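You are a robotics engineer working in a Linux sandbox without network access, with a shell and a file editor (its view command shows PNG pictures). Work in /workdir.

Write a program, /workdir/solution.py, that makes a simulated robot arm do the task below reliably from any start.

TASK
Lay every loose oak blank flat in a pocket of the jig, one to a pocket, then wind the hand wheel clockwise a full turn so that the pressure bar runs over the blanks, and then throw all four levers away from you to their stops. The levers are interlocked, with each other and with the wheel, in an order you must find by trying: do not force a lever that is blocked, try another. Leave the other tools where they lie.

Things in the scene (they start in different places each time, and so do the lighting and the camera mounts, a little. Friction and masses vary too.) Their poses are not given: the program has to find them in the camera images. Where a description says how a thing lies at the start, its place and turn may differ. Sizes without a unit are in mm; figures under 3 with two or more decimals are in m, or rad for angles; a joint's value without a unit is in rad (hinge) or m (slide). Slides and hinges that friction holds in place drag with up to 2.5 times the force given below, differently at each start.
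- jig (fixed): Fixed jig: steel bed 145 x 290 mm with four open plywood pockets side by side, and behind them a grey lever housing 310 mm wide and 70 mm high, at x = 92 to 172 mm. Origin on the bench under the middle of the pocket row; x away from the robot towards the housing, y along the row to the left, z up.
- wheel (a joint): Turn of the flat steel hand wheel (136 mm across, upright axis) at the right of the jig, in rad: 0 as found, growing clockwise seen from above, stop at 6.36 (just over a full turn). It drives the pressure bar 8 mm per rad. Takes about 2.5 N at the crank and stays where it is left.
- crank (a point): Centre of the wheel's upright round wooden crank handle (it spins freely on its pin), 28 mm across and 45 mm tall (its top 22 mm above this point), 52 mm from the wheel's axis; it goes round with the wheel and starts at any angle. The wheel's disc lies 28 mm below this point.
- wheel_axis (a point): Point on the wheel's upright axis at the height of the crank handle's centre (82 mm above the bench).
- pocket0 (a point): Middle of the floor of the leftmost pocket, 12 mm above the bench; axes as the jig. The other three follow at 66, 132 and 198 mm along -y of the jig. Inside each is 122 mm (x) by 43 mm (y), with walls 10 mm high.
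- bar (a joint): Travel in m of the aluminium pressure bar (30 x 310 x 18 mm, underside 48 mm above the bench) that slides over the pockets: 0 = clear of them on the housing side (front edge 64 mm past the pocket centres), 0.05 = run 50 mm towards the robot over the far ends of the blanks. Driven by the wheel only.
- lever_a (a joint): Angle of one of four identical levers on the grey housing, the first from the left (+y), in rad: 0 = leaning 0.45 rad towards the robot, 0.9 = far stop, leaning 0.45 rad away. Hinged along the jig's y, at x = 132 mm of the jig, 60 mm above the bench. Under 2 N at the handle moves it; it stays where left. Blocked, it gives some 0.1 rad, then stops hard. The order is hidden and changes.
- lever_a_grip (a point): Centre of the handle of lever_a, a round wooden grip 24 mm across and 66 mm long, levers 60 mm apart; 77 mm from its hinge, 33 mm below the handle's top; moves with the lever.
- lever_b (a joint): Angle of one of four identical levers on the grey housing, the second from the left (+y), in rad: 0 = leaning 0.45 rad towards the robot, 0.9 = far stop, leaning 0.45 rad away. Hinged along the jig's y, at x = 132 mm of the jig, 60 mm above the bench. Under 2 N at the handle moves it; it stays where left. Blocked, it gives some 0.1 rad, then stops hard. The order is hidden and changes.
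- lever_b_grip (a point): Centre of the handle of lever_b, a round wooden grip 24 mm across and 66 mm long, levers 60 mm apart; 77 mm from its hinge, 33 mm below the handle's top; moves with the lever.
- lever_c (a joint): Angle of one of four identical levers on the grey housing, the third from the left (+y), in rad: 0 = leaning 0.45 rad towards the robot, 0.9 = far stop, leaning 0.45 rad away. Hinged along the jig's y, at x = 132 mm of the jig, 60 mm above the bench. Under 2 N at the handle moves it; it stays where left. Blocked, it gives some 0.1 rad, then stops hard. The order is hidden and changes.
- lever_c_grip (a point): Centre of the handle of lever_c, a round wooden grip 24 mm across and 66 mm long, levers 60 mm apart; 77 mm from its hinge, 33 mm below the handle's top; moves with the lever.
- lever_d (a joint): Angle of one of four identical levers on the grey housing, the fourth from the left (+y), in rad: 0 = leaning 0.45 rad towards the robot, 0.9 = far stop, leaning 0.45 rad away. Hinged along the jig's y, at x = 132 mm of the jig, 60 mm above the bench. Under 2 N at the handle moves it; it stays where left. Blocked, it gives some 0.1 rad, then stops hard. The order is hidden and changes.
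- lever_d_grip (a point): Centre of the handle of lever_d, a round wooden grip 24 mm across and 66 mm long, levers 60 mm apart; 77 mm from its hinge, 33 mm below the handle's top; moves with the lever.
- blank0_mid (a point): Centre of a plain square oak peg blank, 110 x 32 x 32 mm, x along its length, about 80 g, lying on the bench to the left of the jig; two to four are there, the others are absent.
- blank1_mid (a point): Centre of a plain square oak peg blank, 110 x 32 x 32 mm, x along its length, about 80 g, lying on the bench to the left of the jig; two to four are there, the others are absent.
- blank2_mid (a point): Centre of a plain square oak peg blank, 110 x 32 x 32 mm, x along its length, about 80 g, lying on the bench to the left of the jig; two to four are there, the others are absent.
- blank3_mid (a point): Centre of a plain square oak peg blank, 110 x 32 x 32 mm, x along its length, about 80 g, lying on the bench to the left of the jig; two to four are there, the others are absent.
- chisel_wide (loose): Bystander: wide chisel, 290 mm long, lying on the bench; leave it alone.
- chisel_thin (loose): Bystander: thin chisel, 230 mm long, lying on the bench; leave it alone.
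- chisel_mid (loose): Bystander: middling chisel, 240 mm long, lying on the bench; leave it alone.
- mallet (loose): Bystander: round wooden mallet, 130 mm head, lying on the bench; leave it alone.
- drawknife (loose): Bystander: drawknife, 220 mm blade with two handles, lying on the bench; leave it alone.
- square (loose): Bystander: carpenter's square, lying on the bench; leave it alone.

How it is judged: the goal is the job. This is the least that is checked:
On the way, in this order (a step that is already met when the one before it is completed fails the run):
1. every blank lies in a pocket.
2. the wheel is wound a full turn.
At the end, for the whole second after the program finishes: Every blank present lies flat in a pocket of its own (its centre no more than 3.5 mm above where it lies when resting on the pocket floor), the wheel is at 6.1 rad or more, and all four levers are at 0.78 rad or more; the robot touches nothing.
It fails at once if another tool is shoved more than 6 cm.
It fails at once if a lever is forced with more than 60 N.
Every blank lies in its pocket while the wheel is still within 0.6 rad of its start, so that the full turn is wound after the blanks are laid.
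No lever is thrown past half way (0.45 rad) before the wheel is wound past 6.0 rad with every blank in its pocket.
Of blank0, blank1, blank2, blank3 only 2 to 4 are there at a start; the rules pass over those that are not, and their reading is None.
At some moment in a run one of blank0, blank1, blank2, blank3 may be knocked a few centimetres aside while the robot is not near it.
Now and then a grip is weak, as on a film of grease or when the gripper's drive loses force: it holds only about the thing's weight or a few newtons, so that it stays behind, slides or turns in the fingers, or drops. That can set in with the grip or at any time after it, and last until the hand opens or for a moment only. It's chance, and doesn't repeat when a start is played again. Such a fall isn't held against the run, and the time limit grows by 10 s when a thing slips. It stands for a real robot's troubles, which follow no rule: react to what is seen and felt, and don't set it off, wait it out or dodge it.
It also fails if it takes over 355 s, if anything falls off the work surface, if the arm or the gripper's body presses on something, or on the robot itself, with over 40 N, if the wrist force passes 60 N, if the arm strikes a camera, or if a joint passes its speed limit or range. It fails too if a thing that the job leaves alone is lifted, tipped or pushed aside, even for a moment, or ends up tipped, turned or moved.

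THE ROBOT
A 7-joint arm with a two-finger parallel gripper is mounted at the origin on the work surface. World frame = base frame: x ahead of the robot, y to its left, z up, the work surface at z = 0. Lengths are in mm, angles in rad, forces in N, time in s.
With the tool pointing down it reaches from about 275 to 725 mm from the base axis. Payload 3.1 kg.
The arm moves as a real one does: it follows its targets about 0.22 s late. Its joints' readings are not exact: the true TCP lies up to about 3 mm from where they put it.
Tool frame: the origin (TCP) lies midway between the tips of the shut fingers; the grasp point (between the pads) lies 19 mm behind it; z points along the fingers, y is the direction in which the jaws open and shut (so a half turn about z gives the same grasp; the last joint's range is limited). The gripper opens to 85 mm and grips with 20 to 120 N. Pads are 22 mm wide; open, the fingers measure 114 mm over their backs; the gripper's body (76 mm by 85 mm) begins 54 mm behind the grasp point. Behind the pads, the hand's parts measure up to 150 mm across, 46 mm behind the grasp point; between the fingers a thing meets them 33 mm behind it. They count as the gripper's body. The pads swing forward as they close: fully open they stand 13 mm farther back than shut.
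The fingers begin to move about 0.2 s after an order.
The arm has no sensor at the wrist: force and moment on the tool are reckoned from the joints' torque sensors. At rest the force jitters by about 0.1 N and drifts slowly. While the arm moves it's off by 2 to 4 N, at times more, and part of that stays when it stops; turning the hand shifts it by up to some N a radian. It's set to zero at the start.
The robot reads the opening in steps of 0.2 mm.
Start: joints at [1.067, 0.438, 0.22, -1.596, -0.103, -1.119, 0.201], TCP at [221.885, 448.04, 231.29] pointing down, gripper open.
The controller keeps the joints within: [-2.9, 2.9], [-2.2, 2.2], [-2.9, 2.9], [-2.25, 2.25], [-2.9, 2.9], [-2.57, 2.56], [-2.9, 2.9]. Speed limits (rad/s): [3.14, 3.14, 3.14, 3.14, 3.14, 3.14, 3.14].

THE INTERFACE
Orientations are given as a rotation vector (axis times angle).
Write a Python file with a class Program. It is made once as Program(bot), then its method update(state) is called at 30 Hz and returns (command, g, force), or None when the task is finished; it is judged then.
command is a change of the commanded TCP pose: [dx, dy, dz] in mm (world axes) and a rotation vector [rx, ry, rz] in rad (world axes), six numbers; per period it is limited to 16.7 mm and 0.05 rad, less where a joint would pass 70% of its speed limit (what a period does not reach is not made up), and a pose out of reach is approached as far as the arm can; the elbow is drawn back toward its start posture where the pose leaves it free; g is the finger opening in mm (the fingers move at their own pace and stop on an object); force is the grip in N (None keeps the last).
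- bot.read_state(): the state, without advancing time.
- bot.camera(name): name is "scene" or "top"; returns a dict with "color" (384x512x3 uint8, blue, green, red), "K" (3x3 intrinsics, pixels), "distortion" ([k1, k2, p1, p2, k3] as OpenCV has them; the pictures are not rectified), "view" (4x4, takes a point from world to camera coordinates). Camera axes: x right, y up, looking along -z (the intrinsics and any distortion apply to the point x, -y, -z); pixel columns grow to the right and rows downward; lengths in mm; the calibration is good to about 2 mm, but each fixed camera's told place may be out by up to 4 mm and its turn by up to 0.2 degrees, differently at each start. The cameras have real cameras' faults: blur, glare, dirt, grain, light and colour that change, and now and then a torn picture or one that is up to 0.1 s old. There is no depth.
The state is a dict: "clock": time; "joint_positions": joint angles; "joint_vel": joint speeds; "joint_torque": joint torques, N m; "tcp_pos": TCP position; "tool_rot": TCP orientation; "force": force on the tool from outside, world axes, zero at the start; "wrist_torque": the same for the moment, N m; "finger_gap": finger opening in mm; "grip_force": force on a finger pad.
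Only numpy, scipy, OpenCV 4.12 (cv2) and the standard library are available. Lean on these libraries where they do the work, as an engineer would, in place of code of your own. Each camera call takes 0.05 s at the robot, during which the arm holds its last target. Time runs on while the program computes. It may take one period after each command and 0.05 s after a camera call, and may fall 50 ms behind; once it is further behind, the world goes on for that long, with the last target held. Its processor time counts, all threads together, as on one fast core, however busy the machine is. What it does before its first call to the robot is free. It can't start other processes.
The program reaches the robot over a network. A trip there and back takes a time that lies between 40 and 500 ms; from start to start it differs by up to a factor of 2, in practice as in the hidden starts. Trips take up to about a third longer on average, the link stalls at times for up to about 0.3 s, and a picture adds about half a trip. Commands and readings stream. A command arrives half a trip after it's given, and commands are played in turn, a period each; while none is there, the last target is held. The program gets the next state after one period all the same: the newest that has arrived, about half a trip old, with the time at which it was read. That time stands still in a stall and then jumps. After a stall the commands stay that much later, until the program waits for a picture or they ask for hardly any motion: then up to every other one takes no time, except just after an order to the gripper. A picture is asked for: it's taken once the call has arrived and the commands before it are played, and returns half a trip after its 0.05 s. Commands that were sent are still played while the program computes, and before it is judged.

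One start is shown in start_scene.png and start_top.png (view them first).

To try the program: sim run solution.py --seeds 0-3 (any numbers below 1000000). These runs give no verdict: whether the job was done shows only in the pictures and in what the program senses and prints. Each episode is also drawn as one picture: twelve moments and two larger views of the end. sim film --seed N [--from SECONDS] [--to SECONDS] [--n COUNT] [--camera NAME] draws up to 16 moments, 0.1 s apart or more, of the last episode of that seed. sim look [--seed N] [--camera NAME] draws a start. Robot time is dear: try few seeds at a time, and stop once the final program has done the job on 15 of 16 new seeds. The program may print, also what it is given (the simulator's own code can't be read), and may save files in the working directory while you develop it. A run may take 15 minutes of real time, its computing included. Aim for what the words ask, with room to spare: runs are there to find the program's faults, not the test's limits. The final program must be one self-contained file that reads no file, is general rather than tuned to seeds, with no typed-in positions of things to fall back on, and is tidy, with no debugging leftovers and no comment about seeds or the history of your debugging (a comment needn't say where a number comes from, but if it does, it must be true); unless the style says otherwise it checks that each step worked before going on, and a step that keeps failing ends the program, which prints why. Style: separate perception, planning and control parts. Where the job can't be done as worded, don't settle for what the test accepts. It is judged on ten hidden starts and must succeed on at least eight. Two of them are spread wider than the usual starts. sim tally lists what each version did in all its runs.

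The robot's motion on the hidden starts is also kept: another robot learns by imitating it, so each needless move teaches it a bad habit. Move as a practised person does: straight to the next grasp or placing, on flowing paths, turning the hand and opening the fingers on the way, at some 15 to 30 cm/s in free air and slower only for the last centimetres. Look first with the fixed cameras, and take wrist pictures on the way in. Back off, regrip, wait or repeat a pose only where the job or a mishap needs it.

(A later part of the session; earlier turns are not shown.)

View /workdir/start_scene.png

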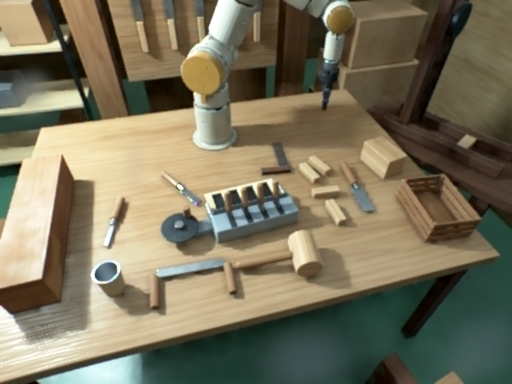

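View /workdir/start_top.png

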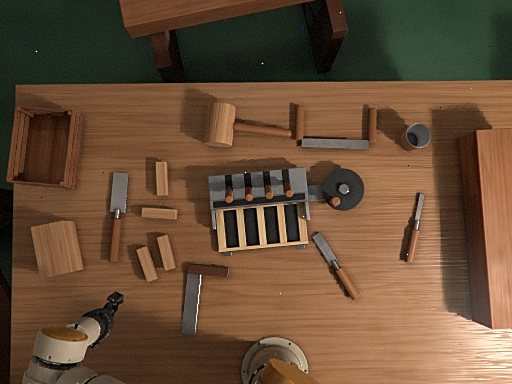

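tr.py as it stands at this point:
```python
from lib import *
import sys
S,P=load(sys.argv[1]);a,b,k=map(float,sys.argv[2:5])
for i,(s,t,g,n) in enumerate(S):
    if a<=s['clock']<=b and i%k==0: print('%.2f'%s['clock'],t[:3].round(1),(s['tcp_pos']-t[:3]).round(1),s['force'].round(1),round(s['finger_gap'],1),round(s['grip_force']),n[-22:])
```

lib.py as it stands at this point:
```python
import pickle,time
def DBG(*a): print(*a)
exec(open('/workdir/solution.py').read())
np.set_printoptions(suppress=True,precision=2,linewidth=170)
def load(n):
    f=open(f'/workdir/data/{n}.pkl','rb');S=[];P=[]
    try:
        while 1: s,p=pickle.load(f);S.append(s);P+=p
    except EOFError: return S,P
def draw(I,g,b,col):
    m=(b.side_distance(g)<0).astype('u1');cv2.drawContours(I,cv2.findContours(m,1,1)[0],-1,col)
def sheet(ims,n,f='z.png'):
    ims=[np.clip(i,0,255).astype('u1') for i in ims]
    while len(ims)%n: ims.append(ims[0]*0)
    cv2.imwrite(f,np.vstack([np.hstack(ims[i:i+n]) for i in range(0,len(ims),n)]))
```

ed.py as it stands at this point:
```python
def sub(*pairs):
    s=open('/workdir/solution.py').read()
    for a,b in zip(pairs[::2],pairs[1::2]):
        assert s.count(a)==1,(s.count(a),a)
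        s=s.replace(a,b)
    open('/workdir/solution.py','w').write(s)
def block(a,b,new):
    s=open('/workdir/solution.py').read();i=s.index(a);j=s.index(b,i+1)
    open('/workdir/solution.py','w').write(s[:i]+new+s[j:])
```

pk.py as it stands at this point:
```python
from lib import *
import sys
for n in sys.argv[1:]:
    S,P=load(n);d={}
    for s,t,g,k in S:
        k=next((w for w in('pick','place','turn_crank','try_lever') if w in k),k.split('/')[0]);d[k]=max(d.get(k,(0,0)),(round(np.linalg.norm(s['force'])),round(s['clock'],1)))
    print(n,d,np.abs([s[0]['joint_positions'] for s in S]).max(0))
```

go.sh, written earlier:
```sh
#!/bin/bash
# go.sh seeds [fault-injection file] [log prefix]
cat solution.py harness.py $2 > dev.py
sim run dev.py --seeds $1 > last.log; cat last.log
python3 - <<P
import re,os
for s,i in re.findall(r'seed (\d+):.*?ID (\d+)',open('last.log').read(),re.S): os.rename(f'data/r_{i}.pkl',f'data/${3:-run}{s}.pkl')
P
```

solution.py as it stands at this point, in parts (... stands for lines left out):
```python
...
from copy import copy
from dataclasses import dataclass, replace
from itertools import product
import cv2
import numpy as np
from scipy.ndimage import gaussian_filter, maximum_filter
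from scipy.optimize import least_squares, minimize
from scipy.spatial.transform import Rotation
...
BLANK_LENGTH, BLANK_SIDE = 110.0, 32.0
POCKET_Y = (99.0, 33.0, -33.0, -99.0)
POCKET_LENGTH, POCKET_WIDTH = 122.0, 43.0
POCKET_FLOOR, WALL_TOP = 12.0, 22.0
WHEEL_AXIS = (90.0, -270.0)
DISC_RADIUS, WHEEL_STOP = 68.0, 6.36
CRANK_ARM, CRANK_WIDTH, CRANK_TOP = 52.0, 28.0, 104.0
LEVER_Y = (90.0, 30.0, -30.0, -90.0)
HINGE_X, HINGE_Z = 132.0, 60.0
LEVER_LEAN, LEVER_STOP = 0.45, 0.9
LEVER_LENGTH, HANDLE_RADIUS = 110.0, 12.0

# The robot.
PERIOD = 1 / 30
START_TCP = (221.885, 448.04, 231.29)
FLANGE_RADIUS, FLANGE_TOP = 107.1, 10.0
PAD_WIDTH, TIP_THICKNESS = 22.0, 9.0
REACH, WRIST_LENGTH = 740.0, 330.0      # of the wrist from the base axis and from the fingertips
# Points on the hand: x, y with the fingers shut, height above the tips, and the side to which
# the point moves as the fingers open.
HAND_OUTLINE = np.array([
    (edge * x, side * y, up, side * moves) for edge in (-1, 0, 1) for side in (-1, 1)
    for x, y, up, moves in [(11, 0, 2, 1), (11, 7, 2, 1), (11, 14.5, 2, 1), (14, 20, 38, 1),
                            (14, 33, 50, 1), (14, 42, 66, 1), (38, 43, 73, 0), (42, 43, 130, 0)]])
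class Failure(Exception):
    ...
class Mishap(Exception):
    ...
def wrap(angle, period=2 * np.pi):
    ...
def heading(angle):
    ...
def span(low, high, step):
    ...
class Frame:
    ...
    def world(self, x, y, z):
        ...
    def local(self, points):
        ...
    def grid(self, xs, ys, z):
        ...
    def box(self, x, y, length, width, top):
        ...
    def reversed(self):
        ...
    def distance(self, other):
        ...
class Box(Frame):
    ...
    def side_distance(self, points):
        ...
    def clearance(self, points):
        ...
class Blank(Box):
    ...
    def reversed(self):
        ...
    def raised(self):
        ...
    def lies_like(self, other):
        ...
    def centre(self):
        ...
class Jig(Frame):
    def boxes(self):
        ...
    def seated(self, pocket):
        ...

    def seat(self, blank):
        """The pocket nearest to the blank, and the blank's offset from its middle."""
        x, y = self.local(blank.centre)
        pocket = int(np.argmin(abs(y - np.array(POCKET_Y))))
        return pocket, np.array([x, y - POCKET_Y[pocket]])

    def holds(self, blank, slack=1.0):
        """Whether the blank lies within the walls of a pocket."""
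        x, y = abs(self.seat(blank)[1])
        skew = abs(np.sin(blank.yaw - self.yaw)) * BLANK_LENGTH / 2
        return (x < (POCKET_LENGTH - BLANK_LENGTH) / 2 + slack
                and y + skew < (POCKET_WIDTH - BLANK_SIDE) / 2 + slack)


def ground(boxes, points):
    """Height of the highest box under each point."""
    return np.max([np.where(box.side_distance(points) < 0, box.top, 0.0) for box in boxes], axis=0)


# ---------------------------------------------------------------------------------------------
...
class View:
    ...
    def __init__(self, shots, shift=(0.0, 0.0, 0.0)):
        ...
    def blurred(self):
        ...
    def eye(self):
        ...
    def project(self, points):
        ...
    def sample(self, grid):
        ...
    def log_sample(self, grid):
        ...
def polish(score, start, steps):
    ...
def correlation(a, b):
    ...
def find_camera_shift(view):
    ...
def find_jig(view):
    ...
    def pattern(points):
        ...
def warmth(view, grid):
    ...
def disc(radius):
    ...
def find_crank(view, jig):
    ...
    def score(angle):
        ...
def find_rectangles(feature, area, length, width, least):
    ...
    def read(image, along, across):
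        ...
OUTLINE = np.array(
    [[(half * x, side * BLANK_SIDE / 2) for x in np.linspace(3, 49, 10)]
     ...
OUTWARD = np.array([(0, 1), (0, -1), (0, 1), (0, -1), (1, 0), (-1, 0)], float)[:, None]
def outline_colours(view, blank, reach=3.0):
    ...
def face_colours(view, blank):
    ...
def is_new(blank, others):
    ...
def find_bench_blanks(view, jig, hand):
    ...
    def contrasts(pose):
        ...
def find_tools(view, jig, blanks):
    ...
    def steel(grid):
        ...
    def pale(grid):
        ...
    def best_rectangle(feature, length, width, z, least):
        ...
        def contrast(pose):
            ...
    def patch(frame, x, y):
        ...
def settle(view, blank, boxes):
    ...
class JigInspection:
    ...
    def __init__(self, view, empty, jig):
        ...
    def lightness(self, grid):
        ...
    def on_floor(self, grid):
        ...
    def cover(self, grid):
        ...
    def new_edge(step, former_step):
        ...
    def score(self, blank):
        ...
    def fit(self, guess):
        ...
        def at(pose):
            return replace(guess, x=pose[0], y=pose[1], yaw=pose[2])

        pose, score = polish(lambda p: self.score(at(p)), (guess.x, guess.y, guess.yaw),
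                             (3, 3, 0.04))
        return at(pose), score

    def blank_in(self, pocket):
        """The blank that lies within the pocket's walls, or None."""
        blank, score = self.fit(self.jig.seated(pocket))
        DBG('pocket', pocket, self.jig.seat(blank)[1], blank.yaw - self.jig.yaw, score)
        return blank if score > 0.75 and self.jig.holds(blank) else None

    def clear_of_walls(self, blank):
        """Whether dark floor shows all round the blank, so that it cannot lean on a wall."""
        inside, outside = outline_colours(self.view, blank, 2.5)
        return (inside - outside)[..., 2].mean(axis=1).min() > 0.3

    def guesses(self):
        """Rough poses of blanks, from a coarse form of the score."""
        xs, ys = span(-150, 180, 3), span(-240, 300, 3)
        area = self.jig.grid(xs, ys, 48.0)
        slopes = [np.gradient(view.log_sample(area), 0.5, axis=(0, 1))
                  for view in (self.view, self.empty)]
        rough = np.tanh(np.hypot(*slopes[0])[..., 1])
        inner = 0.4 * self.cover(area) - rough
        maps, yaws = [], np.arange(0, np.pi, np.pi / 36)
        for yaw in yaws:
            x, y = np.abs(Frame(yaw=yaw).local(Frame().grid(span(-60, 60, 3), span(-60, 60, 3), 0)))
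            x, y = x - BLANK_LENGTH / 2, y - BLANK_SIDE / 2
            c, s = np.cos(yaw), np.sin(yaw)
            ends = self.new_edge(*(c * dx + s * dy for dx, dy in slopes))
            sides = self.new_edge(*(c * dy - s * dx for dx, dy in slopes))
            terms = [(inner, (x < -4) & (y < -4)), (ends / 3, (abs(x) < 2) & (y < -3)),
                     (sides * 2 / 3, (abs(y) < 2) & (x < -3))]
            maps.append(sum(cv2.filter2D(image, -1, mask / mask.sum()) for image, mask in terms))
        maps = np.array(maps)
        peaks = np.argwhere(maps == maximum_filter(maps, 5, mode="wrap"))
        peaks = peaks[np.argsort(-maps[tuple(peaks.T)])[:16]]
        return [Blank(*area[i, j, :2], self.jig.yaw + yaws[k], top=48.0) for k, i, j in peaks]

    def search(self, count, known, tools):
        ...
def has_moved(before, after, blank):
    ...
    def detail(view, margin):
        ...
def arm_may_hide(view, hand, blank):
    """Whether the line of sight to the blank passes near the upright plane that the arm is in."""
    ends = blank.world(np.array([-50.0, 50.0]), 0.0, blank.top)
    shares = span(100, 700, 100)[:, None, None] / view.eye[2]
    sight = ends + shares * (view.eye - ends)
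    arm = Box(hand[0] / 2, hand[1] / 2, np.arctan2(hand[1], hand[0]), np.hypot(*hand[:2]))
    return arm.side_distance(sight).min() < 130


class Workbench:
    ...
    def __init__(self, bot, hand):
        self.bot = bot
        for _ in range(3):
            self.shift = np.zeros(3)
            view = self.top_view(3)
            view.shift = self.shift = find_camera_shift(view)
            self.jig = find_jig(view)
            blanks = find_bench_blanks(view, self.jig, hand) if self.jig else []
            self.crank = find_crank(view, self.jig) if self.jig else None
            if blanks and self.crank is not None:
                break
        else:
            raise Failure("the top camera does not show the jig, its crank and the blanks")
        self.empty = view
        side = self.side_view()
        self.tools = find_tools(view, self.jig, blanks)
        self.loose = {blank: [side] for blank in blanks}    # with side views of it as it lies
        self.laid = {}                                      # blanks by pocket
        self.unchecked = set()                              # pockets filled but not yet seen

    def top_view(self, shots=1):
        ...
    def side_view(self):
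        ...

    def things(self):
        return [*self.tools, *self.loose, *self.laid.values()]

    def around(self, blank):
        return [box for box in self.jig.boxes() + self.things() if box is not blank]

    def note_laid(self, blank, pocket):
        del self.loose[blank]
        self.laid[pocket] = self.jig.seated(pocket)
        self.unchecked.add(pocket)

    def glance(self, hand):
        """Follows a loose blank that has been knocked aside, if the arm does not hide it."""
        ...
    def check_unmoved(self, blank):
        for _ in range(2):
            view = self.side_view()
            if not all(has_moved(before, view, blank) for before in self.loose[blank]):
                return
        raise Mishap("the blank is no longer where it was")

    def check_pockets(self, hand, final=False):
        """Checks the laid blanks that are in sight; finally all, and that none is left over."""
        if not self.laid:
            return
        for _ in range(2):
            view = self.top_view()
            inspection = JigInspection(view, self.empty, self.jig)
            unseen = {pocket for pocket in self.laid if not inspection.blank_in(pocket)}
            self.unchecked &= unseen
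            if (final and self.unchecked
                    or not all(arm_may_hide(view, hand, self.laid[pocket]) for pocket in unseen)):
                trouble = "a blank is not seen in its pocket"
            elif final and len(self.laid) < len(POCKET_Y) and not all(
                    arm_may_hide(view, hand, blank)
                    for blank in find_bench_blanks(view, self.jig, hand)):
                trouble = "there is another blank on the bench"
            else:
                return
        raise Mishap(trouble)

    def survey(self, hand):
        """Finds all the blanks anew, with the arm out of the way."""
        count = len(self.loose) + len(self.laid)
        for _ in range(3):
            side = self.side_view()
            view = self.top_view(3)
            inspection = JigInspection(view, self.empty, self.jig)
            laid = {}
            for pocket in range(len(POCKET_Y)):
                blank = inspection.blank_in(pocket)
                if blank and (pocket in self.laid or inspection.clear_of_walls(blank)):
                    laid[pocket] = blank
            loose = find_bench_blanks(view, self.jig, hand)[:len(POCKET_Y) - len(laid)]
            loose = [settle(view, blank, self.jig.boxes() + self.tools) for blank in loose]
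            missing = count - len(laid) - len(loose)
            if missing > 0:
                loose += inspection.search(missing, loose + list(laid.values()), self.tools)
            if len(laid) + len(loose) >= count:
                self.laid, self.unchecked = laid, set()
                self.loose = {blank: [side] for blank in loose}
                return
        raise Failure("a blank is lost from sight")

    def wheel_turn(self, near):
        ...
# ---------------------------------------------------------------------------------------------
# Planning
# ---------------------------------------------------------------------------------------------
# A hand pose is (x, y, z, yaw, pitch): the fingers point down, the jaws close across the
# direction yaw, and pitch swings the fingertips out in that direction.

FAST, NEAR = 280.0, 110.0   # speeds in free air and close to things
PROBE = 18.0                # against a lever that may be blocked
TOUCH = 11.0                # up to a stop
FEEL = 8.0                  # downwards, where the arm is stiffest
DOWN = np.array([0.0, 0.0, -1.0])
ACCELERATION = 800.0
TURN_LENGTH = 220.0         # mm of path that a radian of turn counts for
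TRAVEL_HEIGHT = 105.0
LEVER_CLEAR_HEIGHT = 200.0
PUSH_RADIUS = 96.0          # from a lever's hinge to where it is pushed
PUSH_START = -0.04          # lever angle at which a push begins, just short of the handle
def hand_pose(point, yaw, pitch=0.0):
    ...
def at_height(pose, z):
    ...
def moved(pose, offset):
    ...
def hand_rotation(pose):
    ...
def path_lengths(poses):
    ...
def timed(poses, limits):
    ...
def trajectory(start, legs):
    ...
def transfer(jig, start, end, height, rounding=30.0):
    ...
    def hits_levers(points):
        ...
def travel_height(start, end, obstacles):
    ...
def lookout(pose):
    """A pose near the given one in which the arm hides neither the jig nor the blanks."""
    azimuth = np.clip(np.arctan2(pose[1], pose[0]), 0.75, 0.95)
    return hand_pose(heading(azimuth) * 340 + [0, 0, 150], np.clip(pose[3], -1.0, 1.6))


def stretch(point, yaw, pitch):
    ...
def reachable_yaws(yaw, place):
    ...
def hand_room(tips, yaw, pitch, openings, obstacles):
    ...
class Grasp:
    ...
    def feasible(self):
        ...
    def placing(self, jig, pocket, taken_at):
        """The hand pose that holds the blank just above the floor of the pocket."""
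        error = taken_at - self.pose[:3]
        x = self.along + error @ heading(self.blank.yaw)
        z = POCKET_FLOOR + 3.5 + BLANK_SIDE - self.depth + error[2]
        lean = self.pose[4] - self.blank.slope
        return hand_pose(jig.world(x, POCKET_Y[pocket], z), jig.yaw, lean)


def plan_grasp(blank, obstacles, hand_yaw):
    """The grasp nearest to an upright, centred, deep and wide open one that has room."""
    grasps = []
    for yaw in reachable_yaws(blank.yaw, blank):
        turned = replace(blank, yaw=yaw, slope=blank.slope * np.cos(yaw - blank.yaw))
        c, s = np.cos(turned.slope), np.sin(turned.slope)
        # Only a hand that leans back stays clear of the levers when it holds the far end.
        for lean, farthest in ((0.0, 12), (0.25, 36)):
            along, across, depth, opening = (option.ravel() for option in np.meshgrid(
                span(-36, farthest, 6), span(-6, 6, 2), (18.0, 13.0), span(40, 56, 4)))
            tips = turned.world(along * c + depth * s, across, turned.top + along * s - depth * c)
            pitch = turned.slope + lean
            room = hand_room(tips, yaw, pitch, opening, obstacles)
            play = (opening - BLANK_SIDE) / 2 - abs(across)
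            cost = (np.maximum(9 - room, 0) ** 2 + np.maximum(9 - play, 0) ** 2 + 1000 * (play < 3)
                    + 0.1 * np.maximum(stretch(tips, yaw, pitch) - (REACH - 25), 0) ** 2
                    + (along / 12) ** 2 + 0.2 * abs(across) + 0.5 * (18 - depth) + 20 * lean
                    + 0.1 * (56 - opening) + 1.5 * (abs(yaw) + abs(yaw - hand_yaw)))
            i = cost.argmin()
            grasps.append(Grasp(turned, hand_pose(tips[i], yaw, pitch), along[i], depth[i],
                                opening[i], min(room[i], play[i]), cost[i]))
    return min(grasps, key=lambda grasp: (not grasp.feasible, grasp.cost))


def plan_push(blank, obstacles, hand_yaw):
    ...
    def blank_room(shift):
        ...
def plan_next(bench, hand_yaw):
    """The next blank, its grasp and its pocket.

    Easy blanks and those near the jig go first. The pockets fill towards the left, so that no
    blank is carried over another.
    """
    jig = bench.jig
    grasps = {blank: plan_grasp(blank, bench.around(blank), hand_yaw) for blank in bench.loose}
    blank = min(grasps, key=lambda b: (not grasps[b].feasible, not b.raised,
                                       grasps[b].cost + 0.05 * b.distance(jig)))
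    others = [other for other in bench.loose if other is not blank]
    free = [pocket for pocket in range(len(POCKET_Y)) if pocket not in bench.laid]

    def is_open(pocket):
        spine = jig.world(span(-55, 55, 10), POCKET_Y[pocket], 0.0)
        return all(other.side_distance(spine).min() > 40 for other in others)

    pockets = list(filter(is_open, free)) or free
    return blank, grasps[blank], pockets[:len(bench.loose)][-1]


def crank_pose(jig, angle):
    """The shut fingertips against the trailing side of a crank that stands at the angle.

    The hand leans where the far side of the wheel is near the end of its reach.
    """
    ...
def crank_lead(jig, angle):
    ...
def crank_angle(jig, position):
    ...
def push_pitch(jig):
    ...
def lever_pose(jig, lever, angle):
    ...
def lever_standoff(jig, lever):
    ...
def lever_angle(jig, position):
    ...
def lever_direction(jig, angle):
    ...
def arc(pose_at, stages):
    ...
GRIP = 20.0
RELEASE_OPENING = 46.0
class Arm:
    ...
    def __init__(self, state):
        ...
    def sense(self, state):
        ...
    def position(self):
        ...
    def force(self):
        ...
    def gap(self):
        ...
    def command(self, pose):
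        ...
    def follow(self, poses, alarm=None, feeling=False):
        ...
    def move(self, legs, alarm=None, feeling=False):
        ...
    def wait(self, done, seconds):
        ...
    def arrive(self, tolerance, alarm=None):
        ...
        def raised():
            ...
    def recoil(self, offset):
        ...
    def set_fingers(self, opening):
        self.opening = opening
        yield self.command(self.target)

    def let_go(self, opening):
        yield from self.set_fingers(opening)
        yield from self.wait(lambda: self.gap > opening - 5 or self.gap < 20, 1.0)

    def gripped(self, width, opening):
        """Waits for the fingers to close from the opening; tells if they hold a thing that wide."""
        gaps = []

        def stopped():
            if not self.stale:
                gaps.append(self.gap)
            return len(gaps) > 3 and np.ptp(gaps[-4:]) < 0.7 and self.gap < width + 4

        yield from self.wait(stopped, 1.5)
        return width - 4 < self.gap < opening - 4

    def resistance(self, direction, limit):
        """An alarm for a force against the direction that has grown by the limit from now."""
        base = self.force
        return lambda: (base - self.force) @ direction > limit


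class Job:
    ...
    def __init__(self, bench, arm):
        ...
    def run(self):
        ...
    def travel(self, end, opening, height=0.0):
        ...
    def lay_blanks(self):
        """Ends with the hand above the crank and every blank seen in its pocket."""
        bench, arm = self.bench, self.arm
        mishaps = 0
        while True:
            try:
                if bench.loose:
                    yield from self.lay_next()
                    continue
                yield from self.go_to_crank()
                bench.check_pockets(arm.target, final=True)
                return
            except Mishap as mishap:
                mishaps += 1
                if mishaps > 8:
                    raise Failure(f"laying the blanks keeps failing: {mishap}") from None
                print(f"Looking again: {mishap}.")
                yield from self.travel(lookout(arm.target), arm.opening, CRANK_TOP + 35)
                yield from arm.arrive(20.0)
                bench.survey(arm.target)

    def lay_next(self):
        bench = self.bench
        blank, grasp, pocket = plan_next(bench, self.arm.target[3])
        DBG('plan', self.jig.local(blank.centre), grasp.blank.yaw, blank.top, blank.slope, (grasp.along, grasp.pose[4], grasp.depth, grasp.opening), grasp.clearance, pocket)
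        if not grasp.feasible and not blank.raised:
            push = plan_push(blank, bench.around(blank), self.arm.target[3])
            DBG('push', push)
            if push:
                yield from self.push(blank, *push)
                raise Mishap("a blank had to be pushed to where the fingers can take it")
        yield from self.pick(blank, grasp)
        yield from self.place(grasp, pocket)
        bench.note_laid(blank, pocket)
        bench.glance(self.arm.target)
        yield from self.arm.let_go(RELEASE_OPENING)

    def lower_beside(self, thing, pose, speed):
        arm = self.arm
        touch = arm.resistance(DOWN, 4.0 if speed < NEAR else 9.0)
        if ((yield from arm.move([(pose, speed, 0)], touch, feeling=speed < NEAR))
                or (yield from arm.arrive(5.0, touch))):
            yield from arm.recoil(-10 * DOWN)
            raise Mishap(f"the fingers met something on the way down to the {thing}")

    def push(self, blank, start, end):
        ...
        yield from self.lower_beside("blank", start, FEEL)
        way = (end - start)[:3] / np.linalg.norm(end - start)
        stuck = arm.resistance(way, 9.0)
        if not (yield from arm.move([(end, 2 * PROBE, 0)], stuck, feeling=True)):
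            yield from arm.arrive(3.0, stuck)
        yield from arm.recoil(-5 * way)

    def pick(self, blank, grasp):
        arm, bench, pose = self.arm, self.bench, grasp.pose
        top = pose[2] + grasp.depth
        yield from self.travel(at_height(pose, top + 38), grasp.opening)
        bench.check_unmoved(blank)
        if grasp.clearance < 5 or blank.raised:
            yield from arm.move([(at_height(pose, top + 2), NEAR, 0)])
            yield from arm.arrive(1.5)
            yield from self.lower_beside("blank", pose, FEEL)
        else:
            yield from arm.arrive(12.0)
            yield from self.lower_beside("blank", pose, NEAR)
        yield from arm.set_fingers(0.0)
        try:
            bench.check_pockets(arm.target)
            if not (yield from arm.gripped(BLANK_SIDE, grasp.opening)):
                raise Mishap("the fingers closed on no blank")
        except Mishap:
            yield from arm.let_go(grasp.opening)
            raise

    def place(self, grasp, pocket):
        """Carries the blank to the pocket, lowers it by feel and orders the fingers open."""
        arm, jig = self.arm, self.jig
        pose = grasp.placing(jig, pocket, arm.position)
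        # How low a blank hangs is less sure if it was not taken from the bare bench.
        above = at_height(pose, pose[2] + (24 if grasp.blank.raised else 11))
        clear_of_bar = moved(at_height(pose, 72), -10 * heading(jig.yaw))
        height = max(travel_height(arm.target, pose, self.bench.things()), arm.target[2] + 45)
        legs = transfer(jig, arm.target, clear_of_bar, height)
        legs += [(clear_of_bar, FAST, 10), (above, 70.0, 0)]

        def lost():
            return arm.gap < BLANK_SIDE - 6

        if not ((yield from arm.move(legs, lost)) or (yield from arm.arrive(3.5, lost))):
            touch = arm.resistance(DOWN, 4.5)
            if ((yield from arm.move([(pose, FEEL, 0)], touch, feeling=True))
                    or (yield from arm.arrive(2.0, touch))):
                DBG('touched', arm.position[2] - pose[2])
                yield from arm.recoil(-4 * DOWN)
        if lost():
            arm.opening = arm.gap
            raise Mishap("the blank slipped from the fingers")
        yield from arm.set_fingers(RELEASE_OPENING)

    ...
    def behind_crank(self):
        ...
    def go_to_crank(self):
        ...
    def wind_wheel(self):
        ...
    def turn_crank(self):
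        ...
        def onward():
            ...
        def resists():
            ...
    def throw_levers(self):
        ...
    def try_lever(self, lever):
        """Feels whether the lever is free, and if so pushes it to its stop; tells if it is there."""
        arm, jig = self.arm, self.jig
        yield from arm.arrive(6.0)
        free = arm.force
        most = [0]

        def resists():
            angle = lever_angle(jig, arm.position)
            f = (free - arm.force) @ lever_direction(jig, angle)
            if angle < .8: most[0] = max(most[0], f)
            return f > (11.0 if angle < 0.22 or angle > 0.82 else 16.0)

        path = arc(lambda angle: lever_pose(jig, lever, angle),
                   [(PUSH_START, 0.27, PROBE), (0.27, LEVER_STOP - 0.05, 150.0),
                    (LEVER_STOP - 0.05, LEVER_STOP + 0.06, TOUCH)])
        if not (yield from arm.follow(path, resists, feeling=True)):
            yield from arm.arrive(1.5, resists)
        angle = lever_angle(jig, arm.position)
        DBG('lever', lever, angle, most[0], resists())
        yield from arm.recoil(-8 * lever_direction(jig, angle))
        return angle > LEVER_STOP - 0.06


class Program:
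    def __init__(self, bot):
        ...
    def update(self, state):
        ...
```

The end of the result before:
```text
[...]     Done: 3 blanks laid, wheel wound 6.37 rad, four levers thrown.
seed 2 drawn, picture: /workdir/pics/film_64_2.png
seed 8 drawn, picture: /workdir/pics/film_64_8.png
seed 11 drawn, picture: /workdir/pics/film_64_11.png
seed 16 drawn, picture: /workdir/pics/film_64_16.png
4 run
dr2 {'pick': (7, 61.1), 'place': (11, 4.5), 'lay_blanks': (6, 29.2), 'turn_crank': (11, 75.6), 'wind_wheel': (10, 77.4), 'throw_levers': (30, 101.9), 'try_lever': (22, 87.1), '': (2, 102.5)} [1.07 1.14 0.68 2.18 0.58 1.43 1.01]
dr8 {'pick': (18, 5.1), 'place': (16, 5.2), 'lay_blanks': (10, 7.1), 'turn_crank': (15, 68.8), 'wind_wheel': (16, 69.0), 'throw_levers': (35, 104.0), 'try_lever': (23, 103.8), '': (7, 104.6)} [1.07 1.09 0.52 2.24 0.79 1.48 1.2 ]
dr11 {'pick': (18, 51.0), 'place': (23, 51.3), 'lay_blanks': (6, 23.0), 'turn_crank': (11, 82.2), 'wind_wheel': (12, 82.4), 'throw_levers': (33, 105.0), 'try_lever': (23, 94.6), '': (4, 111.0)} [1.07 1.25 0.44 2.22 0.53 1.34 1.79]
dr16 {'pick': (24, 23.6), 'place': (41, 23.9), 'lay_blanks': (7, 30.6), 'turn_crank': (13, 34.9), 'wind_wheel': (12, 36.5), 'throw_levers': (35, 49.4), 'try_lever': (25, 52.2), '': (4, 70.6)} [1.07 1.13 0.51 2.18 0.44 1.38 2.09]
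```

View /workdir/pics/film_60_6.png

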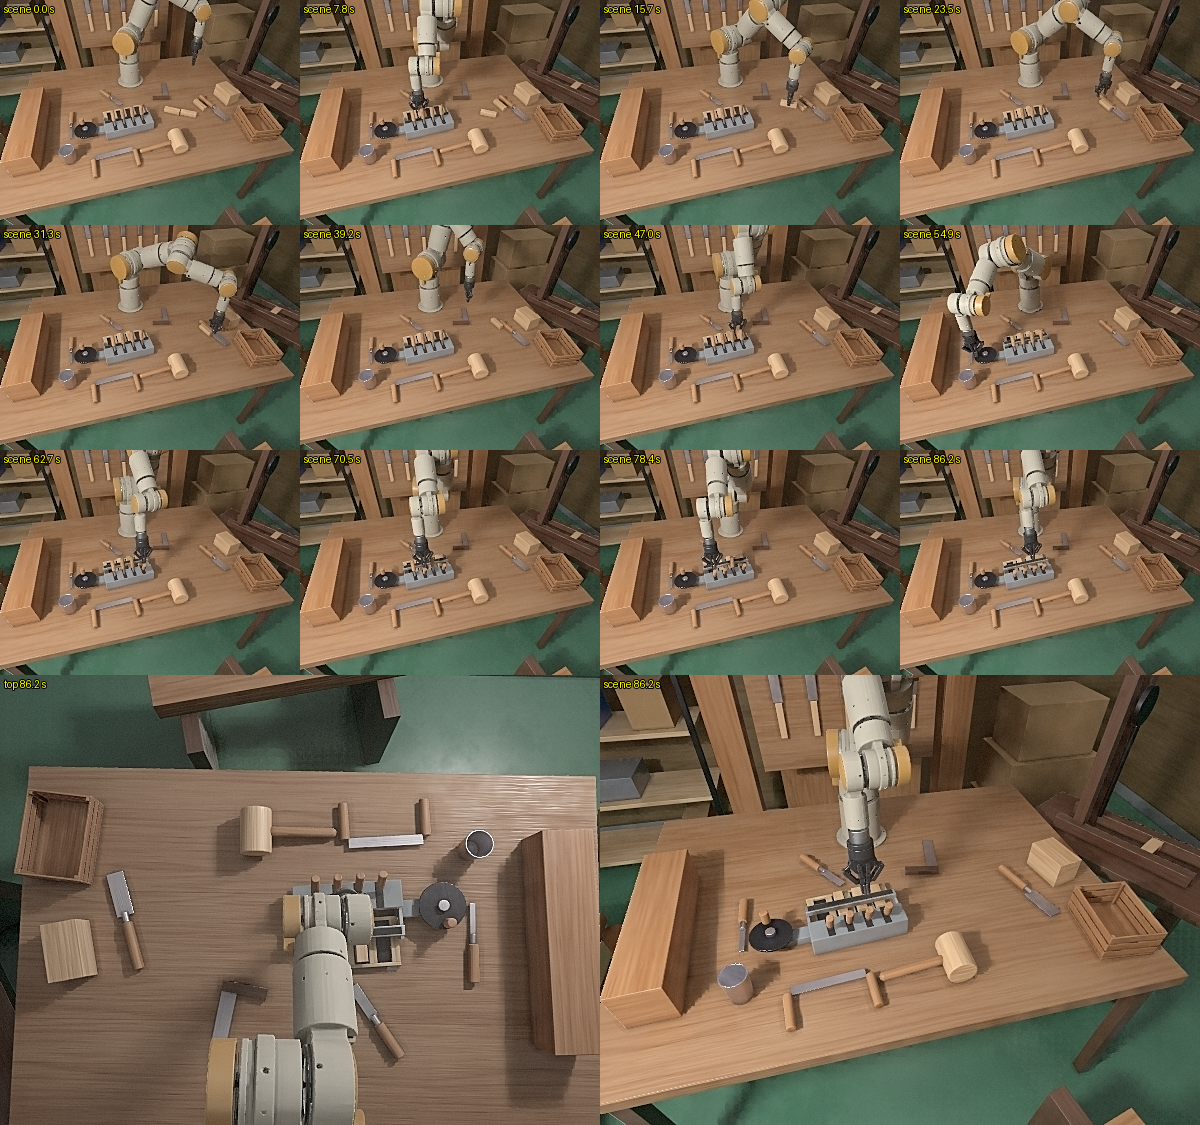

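```bash
cd /workdir; python3 tr.py dr16 22.8 24.2 2; cat > chk.py <<'E'
from lib import *
import sys,lib
lib.DBG=lambda *a:None
ims=[]
for n in sys.argv[1:]:
    S,P=load(n);v=View([p[2] for p in P[:3]]);v.shift=find_camera_shift(v);j=find_jig(v)
    T=find_tools(v,j,find_bench_blanks(v,j,np.array(START_TCP)))
    w=View([[p for p in P if 'check_pockets' in p[3]][-1][2]],v.shift);U=find_tools(w,j,[])
    I=JigInspection(w,v,j);F=[I.fit(j.seated(k)) for k in range(4)]
    pk={0:0,1:0}
    for s,t,g,k in S:
        if 'throw' in k: i=int(lever_angle(j,s['tcp_pos'])>.5);pk[i]=max(pk[i],round(np.linalg.norm(s['force'])))
    print(n,'tools moved',[round(min(a.distance(b) for b in U)) for a in T],'blocked/stop N',pk[0],pk[1],*['%s %.1f'%(j.seat(b)[1].round(1),s) for b,s in F if s>.3])
    ims.append(w.sample(j.grid(-span(-100,100,1),-span(-190,190,1),44.)))
sheet(ims,4)
E
python3 chk.py dr{2,8,11,16} run{6,12,14,22}
```

View /workdir/z.png

```text
22.86 [338.1 352.5  14. ] [-0.  -0.  25.6] [-4.   6.6  0. ] 55.9 0 wer_beside/arrive/wait
22.93 [338.1 352.5  14. ] [ 0.  -0.1 18.7] [-4.1  5.6  0.2] 55.9 0 wer_beside/arrive/wait
22.99 [338.1 352.5  14. ] [-0.1 -0.2 12. ] [-4.8  6.   1. ] 55.9 0 wer_beside/arrive/wait
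23.06 [338.1 352.5  14. ] [-0.4 -0.6  6.5] [-4.1  5.6  1.8] 55.9 0 wer_beside/arrive/wait
23.12 [338.1 352.5  14. ] [-0.5 -0.6  3.2] [-3.9  5.5  1.8] 55.9 0 next/pick/gripped/wait
23.40 [338.1 352.5  14. ] [ 0.1 -0.   0.4] [-2.8  5.2  1.8] 55.9 0 next/pick/gripped/wait
23.47 [338.1 352.5  14. ] [0.  0.  0.2] [-2.6  5.2  2. ] 47.7 0 next/pick/gripped/wait
23.53 [338.1 352.5  14. ] [ 0.  -0.   0.1] [-2.7  4.7  1.9] 37.8 0 next/pick/gripped/wait
23.60 [338.1 352.5  14. ] [0.2 0.2 0.2] [-1.7  6.2  1.5] 31.6 21 next/pick/gripped/wait
23.67 [338.1 352.5  14. ] [0.3 0.3 0.1] [-3.5  6.4 13.4] 31.6 23 next/pick/gripped/wait
23.73 [338.1 352.5  15.8] [ 0.3  0.3 -1.7] [-4.9  5.9 17.9] 31.6 23 next/place/move/follow
23.80 [338.1 352.5  21.1] [ 0.3  0.3 -7. ] [-6.3  5.7 25. ] 31.6 24 next/place/move/follow
23.87 [338.1 352.5  30. ] [  0.3   0.3 -15.9] [-7.4  5.8 32.6] 31.6 25 next/place/move/follow
23.93 [338.1 352.5  42.4] [  0.3   0.3 -28.4] [-9.   6.1 39.9] 31.6 26 next/place/move/follow
24.00 [338.1 352.5  58.4] [  0.3   0.2 -44.3] [-5.4  5.7 24.7] 31.6 24 next/place/move/follow
24.07 [338.1 352.5  74.4] [ -0.4  -0.2 -60. ] [-2.2  5.1 -0.6] 31.6 21 next/place/move/follow
24.13 [338.8 351.2  86.6] [ -1.9   0.3 -68. ] [-2.7  4.3 -1.5] 31.6 21 next/place/move/follow
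24.20 [340.7 347.5  95.2] [ -4.3   3.1 -67.8] [-2.9  4.7 -2.4] 31.6 21 next/place/move/follow
dr2 tools moved [0, 1, 1, 0, 0, 0] blocked/stop N 27 30 [ 0.5 -0. ] 1.7 [-0.4  0.1] 1.7 [-1.9  3.2] 1.0 [ 0.4 -0.5] 1.4
dr8 tools moved [0, 0, 0, 0, 0, 0] blocked/stop N 24 35 [ 0. -0.] 1.6 [-4.8  1.2] 0.9 [ 1.3 -1.4] 1.0
dr11 tools moved [0, 0, 0, 0, 0, 1] blocked/stop N 26 33 [0.2 0.2] 1.5 [0.  0.5] 1.5 [0.6 0.2] 0.9 [-0.6 -0.7] 1.2
dr16 tools moved [0, 0, 1, 0, 0, 0] blocked/stop N 30 35 [ 0.9 -0.2] 1.6 [1.1 3. ] 1.4 [ 0.1 -0.4] 1.6
run6 tools moved [0, 0, 0, 0, 1, 0] blocked/stop N 18 34 [ 0.3 -0. ] 1.6 [-1.8  0.6] 1.6 [-1.   0.4] 1.5
run12 tools moved [0, 0, 0, 0, 0, 0] blocked/stop N 10 24 [ 1.7 -1.6] 1.6 [-0.1 -0.6] 1.7 [0.2 0.1] 1.6
run14 tools moved [0, 0, 0, 0, 0, 0] blocked/stop N 24 27 [1.8 0.1] 1.6 [0.2 0. ] 1.5
run22 tools moved [0, 1, 1, 0, 0, 4] blocked/stop N 22 29 [-1.1 -1.2] 1.1 [-0.4  0.2] 1.1 [-86.6  -3.2] 0.5
```

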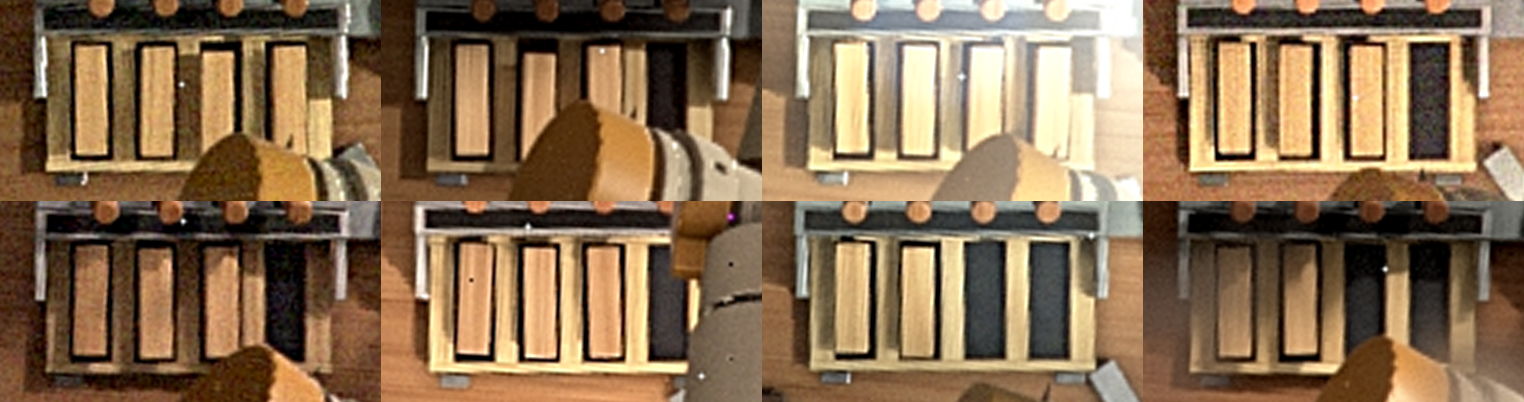

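```bash
cd /workdir; python3 - <<'E'
from ed import *
block('    def holds(','def ground','''    def holds(self, blank):
        """Whether the blank lies within the walls of a pocket."""
        x, y = abs(self.seat(blank)[1])
        skew = abs(np.sin(blank.yaw - self.yaw)) * BLANK_LENGTH / 2
        return (x < (POCKET_LENGTH - BLANK_LENGTH) / 2 - 1.5
                and y + skew < (POCKET_WIDTH - BLANK_SIDE) / 2 + 1.0)


''')
block('    def blank_in(','    def guesses','''    def blank_in(self, pocket, strict):
        """The blank that lies in the pocket, or None.

        A blank that leans on a wall seems nearer the middle than it is. So one that was not
        lowered in freely is checked strictly: it must be central, with dark floor all round it.
        """
        blank, score = self.fit(self.jig.seated(pocket))
        DBG('pocket', pocket, self.jig.seat(blank)[1], blank.yaw - self.jig.yaw, score)
        inside, outside = outline_colours(self.view, blank, 2.5)
        clear = (abs(self.jig.seat(blank)[1][0]) < 2.5
                 and (inside - outside)[..., 2].mean(axis=1).min() > 0.2)
        return blank if score > 0.7 and self.jig.holds(blank) and (clear or not strict) else None

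''')
block('    def gripped(','    def resistance','''    def take(self, width):
        """Closes on a thing of about that width; returns where the hand was then, or None.

        The pads press on downwards after they close, so the hand begins to rise as they do.
        """
        opening = self.opening
        yield from self.set_fingers(0.0)
        closing = [self.target] * int((opening - width) / FINGER_SPEED / PERIOD - 1)
        rising = trajectory(self.target, [(moved(self.target, -4 * DOWN), 14.0, 0)])

        def closed():
            return self.gap < width + 2

        if not (yield from self.follow([*closing, *rising], closed)):
            yield from self.wait(closed, 0.8)
        return self.position if self.gap < opening - 4 else None

''')
block('    def lower_beside','    def push(','''    def lower_beside(self, thing, pose, speed, meanwhile=None):
        """Lowers the fingers; meanwhile() runs while the arm catches up."""
        arm = self.arm
        touch = arm.resistance(DOWN, 4.0 if speed < NEAR else 9.0)
        touched = yield from arm.move([(pose, speed, 0)], touch, feeling=speed < NEAR)
        if meanwhile and not touched:
            meanwhile()
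        if touched or (yield from arm.arrive(5.0, touch)):
            yield from arm.recoil(-10 * DOWN)
            raise Mishap(f"the fingers met something on the way down to the {thing}")

''')
block('        if grasp.clearance < 5 or','        # How low a blank','''        tight = grasp.clearance < 5 or blank.raised
        if tight:
            yield from arm.move([(at_height(pose, top + 3), NEAR, 0)])
        yield from arm.arrive(1.5 if tight else 12.0)
        yield from self.lower_beside("blank", pose, FEEL if tight else NEAR,
                                     meanwhile=lambda: bench.check_pockets(pose))
        taken_at = yield from arm.take(BLANK_SIDE)
        if taken_at is None:
            yield from arm.let_go(grasp.opening)
            raise Mishap("the fingers do not close on the blank")
        return taken_at

    def place(self, grasp, pose):
        """Carries the blank to its pocket, lowers it by feel and orders the fingers open.

        Returns whether it went in without touching anything.
        """
        arm, jig = self.arm, self.jig
''')
block('        if not ((yield from arm.move(legs, lost))','    # Wheel','''        touched = False
        if not ((yield from arm.move(legs, lost)) or (yield from arm.arrive(3.5, lost))):
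            touch = arm.resistance(DOWN, 4.5)
            touched = ((yield from arm.move([(pose, FEEL, 0)], touch, feeling=True))
                       or (yield from arm.arrive(2.0, touch)))
            if touched:
                DBG('touched', arm.position[2] - pose[2])
                yield from arm.recoil(-4 * DOWN)
        if lost():
            arm.opening = arm.gap
            raise Mishap("the blank slipped from the fingers")
        yield from arm.set_fingers(RELEASE_OPENING)
        return not touched

''')
sub('''        yield from self.pick(blank, grasp)
        yield from self.place(grasp, pocket)
        bench.note_laid(blank, pocket)''','''        taken_at = yield from self.pick(blank, grasp)
        freely = yield from self.place(grasp, grasp.placing(self.jig, pocket, taken_at))
        bench.note_laid(blank, pocket, freely)''',
'    def pick(self, blank, grasp):\n','    def pick(self, blank, grasp):\n        """Takes hold of the blank; returns where the hand was when it did."""\n',
'def note_laid(self, blank, pocket)','def note_laid(self, blank, pocket, freely)','self.unchecked.add(pocket)\n','self.unchecked.add(pocket)\n        if not freely:\n            self.doubtful.add(pocket)\n',
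'# pockets filled but not yet seen\n','# pockets filled but not yet seen\n        self.doubtful = set()                               # those of them not filled freely\n',
'''if not inspection.blank_in(pocket)}
            self.unchecked &= unseen
''','''
                      if not inspection.blank_in(pocket, strict=pocket in self.doubtful)}
            self.unchecked &= unseen
            self.doubtful &= unseen
''','in self.laid \n','in self.laid\n',
'''                blank = inspection.blank_in(pocket)
                if blank and (pocket in self.laid or inspection.clear_of_walls(blank)):''','''                trusted = pocket in self.laid and pocket not in self.doubtful
                blank = inspection.blank_in(pocket, strict=not trusted)
                if blank:''','self.laid, self.unchecked = laid, set()','self.laid, self.unchecked, self.doubtful = laid, set(), set()',
'''    arm = Box(hand[0] / 2, hand[1] / 2, np.arctan2(hand[1], hand[0]), np.hypot(*hand[:2]))
    return arm.side_distance(sight).min() < 130''','''    reach = np.hypot(*hand[:2])
    arm = Frame(yaw=np.arctan2(hand[1], hand[0])).box(reach / 2, 40, reach, 60, 0)
    return arm.side_distance(sight).min() < 120''',
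'passes near the upright plane that the arm is in."""','passes near the arm, whose elbow bulges left."""',
'REACH, WRIST_LENGTH = 740.0, 330.0      # of the wrist from the base axis and from the fingertips','FINGER_SPEED = 150.0\nWRIST_LENGTH = 330.0                    # from the fingertips\nLEAST_REACH, REACH = 350.0, 740.0       # of the wrist from the base axis',
'pitch = turned.slope + lean','pitch = min(turned.slope + lean, steepest)',
'''    grasps = []
    for yaw in reach''','''    steepest = max(np.hypot(blank.x, blank.y) - LEAST_REACH, 0.0) / WRIST_LENGTH
    grasps = []
    for yaw in reach''','lean = self.pose[4] - self.blank.slope','lean = max(self.pose[4] - self.blank.slope, 0.0)',
'* 340 + [0, 0, 150]','* 360 + [0, 0, 150]','PROBE = 18.0','PROBE = 15.0','TOUCH = 11.0','TOUCH = 9.0 ',
'(PUSH_START, 0.27, PROBE), (0.27, LEVER_STOP - 0.05, 150.0)','(PUSH_START, 0.23, PROBE), (0.23, LEVER_STOP - 0.04, 150.0)','(LEVER_STOP - 0.05, LEVER_STOP + 0.06','(LEVER_STOP - 0.04, LEVER_STOP + 0.06',
'(11.0 if angle < 0.22 or angle > 0.82 else 16.0)','(10.5 if angle < 0.2 else 16.0 if angle < 0.84 else 9.0)',
'''    pockets = list(filter(is_open, free)) or free
''','''    pockets = list(filter(is_open, free)) or free
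    if blank.raised and jig.seat(blank)[0] in pockets:
        pockets = [jig.seat(blank)[0]]
''','blank is carried over another.','blank is carried over another; one that has fallen on the jig goes to the pocket beside it.',
'''        legs = transfer(jig, arm.target, clear_of_bar, height)''','''        if np.linalg.norm(arm.target[:2] - pose[:2]) < 20:
            height = clear_of_bar[2]
        legs = transfer(jig, arm.target, clear_of_bar, height)''')
E
./go.sh 8,24,28,9 f_drop.py dr | grep -v -e printed -e ID -e 'lever [0-3]' | sed 's/[()]//g;s/5.55e-16/0/g'; python3 pk.py dr{8,24,28,9}; python3 chk.py dr{8,24,28,9}
```

View /workdir/z.png

```text
seed 8: stopped at 60.77 s: the force at the wrist passed 60 N 60.77 s, 1.92 s of it while the program computed
  peaks forces smoothed over 0.04 s; joint_speed as a share of its limit: {'wrist_N': 60.52, 'joint_speed': 0.43}
    0.0 plan -5.74, 336.81 -0.39 32.0 0.0 0.0, 0.0, 18.0, 56.0 12.0 2
    6.3 DROP
    Looking again: the blank slipped from the fingers.
    8.8 pocket 0 [ 2.2  -1.57] -0.00 0.68
    8.8 on jig 0, array[ 2.33, -1.56] -0.00 0.68
    8.8 plan 2.24, 97.44 0.05 44.00 0 -18.0, 0, 13.0, 56.0 8.84 0
    21.7 glance 2 1 1
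    A blank has moved by 74 mm.
    22.2 plan 132.52, 333.64 1.53 32.00 0 0.0, 0, 18.0, 56.0 12.0 2
    25.3 pocket 0 [0.21 2.72] -0.02 1.38
    27.5 DROP
    Looking again: the blank slipped from the fingers.
    30.5 plan 0.24, 218.25 0.17 32.00 0 0.0, 0, 18.0, 56.0 12.0 2
    Looking again: the blank slipped from the fingers.
    36.8 plan -1.17, 217.89 0.19 32.00 0 0.0, 0, 18.0, 56.0 12.0 2
    42.2 DROP
    Looking again: the blank slipped from the fingers.
    44.9 pocket 1 [ 0.71 -3.85] -0.01 1.30
    44.9 plan 242.22, 381.51 1.20 32.00 0 0.0, 0.25, 18.0, 56.0 12.0 2
    49.1 pocket 1 [ 0.76 -4.07] -0.02 1.28
    57.7 pocket 1 [ 1.89 -1.97] -0.03 0.82
    60.5 crank end 2.25 23.88
seed 24: ran 40.57 s, 3.72 s of it while the program computed
  peaks forces smoothed over 0.04 s; joint_speed as a share of its limit: {'wrist_N': 6.17, 'joint_speed': 0.49}
    0.0 plan -26.63, 312.96 -0.77 32.0 0.0 0.0, 0.0, 18.0, 56.0 12.0 2
    6.8 DROP
    Looking again: the blank slipped from the fingers.
    9.6 pocket 0 [-11.71 -12.36] -0.29 1.28
    9.6 on jig 0, array[-11.74, -12.34] -0.31 1.27
    9.6 plan -11.73, 86.86 -0.28 54.00 0 0.0, -0, 18.0, 56.0 12.0 0
    23.0 glance 3 0 1
    23.8 plan 86.38, 431.91 -1.43 32.00 0 0.0, -0, 18.0, 56.0 12.0 2
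    30.0 DROP
    Looking again: the blank slipped from the fingers.
    32.9 pocket 1 [-1.96  2.62] 0.00 1.61
    32.9 pocket 1 [-2.16  2.61] 0.00 1.62
    32.9 pocket 1 [-1.86  2.59] -0.00 1.61
    Stopped: a blank is lost from sight.
seed 28: ran 105.13 s, 6.47 s of it while the program computed
  peaks forces smoothed over 0.04 s; joint_speed as a share of its limit: {'wrist_N': 12.33, 'joint_speed': 0.43}
    0.0 plan 32.35, 417.97 -0.35 32.0 0.0 0.0, 0.0, 18.0, 56.0 12.0 2
    6.4 DROP
    Looking again: the blank slipped from the fingers.
    9.1 plan 83.97, 503.27 -0.63 32.00 0 0.0, -0, 18.0, 56.0 12.0 2
    19.3 plan -18.27, 537.66 -0.76 32.00 0 0.0, -0, 18.0, 56.0 12.0 0
    25.9 DROP
    Looking again: the blank slipped from the fingers.
    28.2 on jig 0, array[-19.08,  41.99] -0.24 0.79
    28.2 plan -18.51, 140.16 -0.32 72.92 -0.33 0.0, 0.24, 18.0, 56.0 12.0 0
    35.0 pocket 2 [-4.42 -2.12] -0.02 1.14
    Looking again: the blank slipped from the fingers.
    37.5 pocket 2 [-4.36 -2.71] -0.04 1.14
    37.5 on jig 0, array[-19.17,  41.78] -0.24 0.78
    37.5 plan -18.35, 140.09 -0.32 72.92 -0.33 0.0, 0.24, 18.0, 56.0 12.0 0
    44.4 pocket 2 [-4.93 -3.91] 0.05 1.03
    Looking again: the blank slipped from the fingers.
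    46.9 pocket 2 [-4.51 -1.72] -0.01 1.11
    46.9 on jig 2, array[-4.23, -2.32] -0.04 1.14
    46.9 on jig 0, array[-19.09,  42.  ] -0.24 0.78
    46.9 plan -4.20, -35.81 -0.11 44.00 0 0.0, 0, 13.0, 56.0 11.00 2
    54.0 pocket 1 [  8.25 -10.59] -0.20 0.55
    59.2 glance 0 1 0
    59.7 plan -18.54, 140.19 -0.32 72.92 -0.33 0.0, 0.24, 18.0, 56.0 12.0 0
    Looking again: the blank slipped from the fingers.
    67.6 on jig 0, array[-18.98,  42.09] -0.25 0.78
    67.6 plan -18.36, 140.13 -0.32 72.92 -0.33 0.0, 0.24, 18.0, 56.0 12.0 0
    Looking again: the blank slipped from the fingers.
    76.8 on jig 0, array[-19.21,  41.93] -0.24 0.78
    76.8 plan -18.30, 140.23 -0.32 72.92 -0.33 0.0, 0.24, 18.0, 56.0 12.0 0
    Looking again: the blank slipped from the fingers.
    86.4 on jig 0, array[-19.11,  41.98] -0.24 0.78
    86.4 plan -18.53, 140.18 -0.32 72.92 -0.33 0.0, 0.24, 18.0, 56.0 12.0 0
    Looking again: the blank slipped from the fingers.
    96.0 on jig 0, array[-19.1 ,  41.99] -0.24 0.78
    96.0 plan -18.42, 140.10 -0.32 72.92 -0.33 0.0, 0.24, 18.0, 56.0 12.0 0
    Stopped: laying the blanks keeps failing: the blank slipped from the fingers.
seed 9: ran 117.31 s, 1.76 s of it while the program computed
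  peaks forces smoothed over 0.04 s; joint_speed as a share of its limit: {'wrist_N': 24.29, 'joint_speed': 0.39}
    0.0 plan 118.28, 247.82 1.84 32.0 0.0 0.0, 0.0, 18.0, 56.0 12.0 3
    6.8 DROP
    Looking again: the blank slipped from the fingers.
    9.5 plan -2.21, 185.33 0.65 38.27 -0.11 30.0, 0.13, 13.0, 48.0 8.0 0
    22.3 plan -20.72, 379.96 -0.78 32.00 0 0.0, -0, 18.0, 56.0 12.0 3
    Looking again: the blank slipped from the fingers.
    29.0 plan -21.05, 379.10 -0.76 32.00 0 0.0, -0, 18.0, 56.0 12.0 3
    39.6 plan 105.97, 368.58 1.43 32.00 0 0.0, 0, 18.0, 56.0 12.0 2
    42.3 moved? 0.17 0.44
    42.3 moved? 0.16 0.42
    42.3 moved? 0.17 0.4
    42.3 moved? 0.16 0.38
    Looking again: the blank is no longer where it was.
    45.1 plan 46.52, 407.13 1.43 32.00 0 0.0, 0, 18.0, 56.0 12.0 2
    51.6 DROP
    Looking again: the blank slipped from the fingers.
    54.6 pocket 1 [ 1.   -4.22] 0.04 1.14
    54.6 on jig 1, array[ 0.78, -4.51] 0.04 1.13
    54.6 plan 0.96, 29.19 0.03 44.00 0 0.0, 0, 13.0, 56.0 9.24 1
    61.9 pocket 0 [ 6.57 -1.25] -0.01 0.31
    68.1 plan 51.14, 518.63 0.84 32.00 0 0.0, 0, 18.0, 56.0 12.0 2
    85.8 crank end 6.38 11.33
    Done: 4 blanks laid, wheel wound 6.32 rad, four levers thrown.
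seed 8 drawn, picture: /workdir/pics/film_68_8.png
seed 9 drawn, picture: /workdir/pics/film_68_9.png
seed 24 drawn, picture: /workdir/pics/film_68_24.png
seed 28 drawn, picture: /workdir/pics/film_68_28.png
4 run
dr8 {'pick': (10, 11.4), 'place': (15, 5.0), 'lay_blanks': (10, 56.7), 'turn_crank': (51, 60.7)} [1.07 1.07 0.61 2.15 0.44 1.28 1.12]
dr24 {'pick': (5, 24.4), 'place': (9, 28.0), 'lay_blanks': (5, 31.1), '': (2, 32.9)} [1.07 1.04 0.29 2.19 0.25 1.12 2.22]
dr28 {'pick': (6, 98.4), 'place': (16, 24.2), 'lay_blanks': (5, 45.7), '': (2, 103.7)} [1.07 1.14 0.42 2.17 0.39 1.26 1.83]
dr9 {'pick': (8, 31.5), 'place': (22, 26.8), 'lay_blanks': (7, 53.3), 'turn_crank': (15, 85.8), 'wind_wheel': (16, 86.0), 'throw_levers': (28, 101.4), 'try_lever': (19, 104.8), '': (3, 115.8)} [1.07 1.12 0.61 2.16 0.52 1.27 1.67]
dr8 tools moved [1, 1, 1, 0, 0, 0] blocked/stop N 0 0 [0.2 1.7] 1.4 [ 1.9 -2. ] 0.8 [ 2.1 -0.3] 1.2
dr24 tools moved [80, 10, 75, 381, 288, 15] blocked/stop N 0 0 [1.3 0.5] 1.7
dr28 tools moved [0, 0, 0, 180, 89, 0] blocked/stop N 0 0 [0.1 1.7] 1.4 [-1.7  0.7] 1.7
dr9 tools moved [1, 1, 1, 1, 1, 35] blocked/stop N 23 28 [ 0.5 -1.5] 1.6 [0.3 0.1] 1.6 [ 0.6 -0.1] 1.5 [ 0.6 -0.7] 1.5
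```

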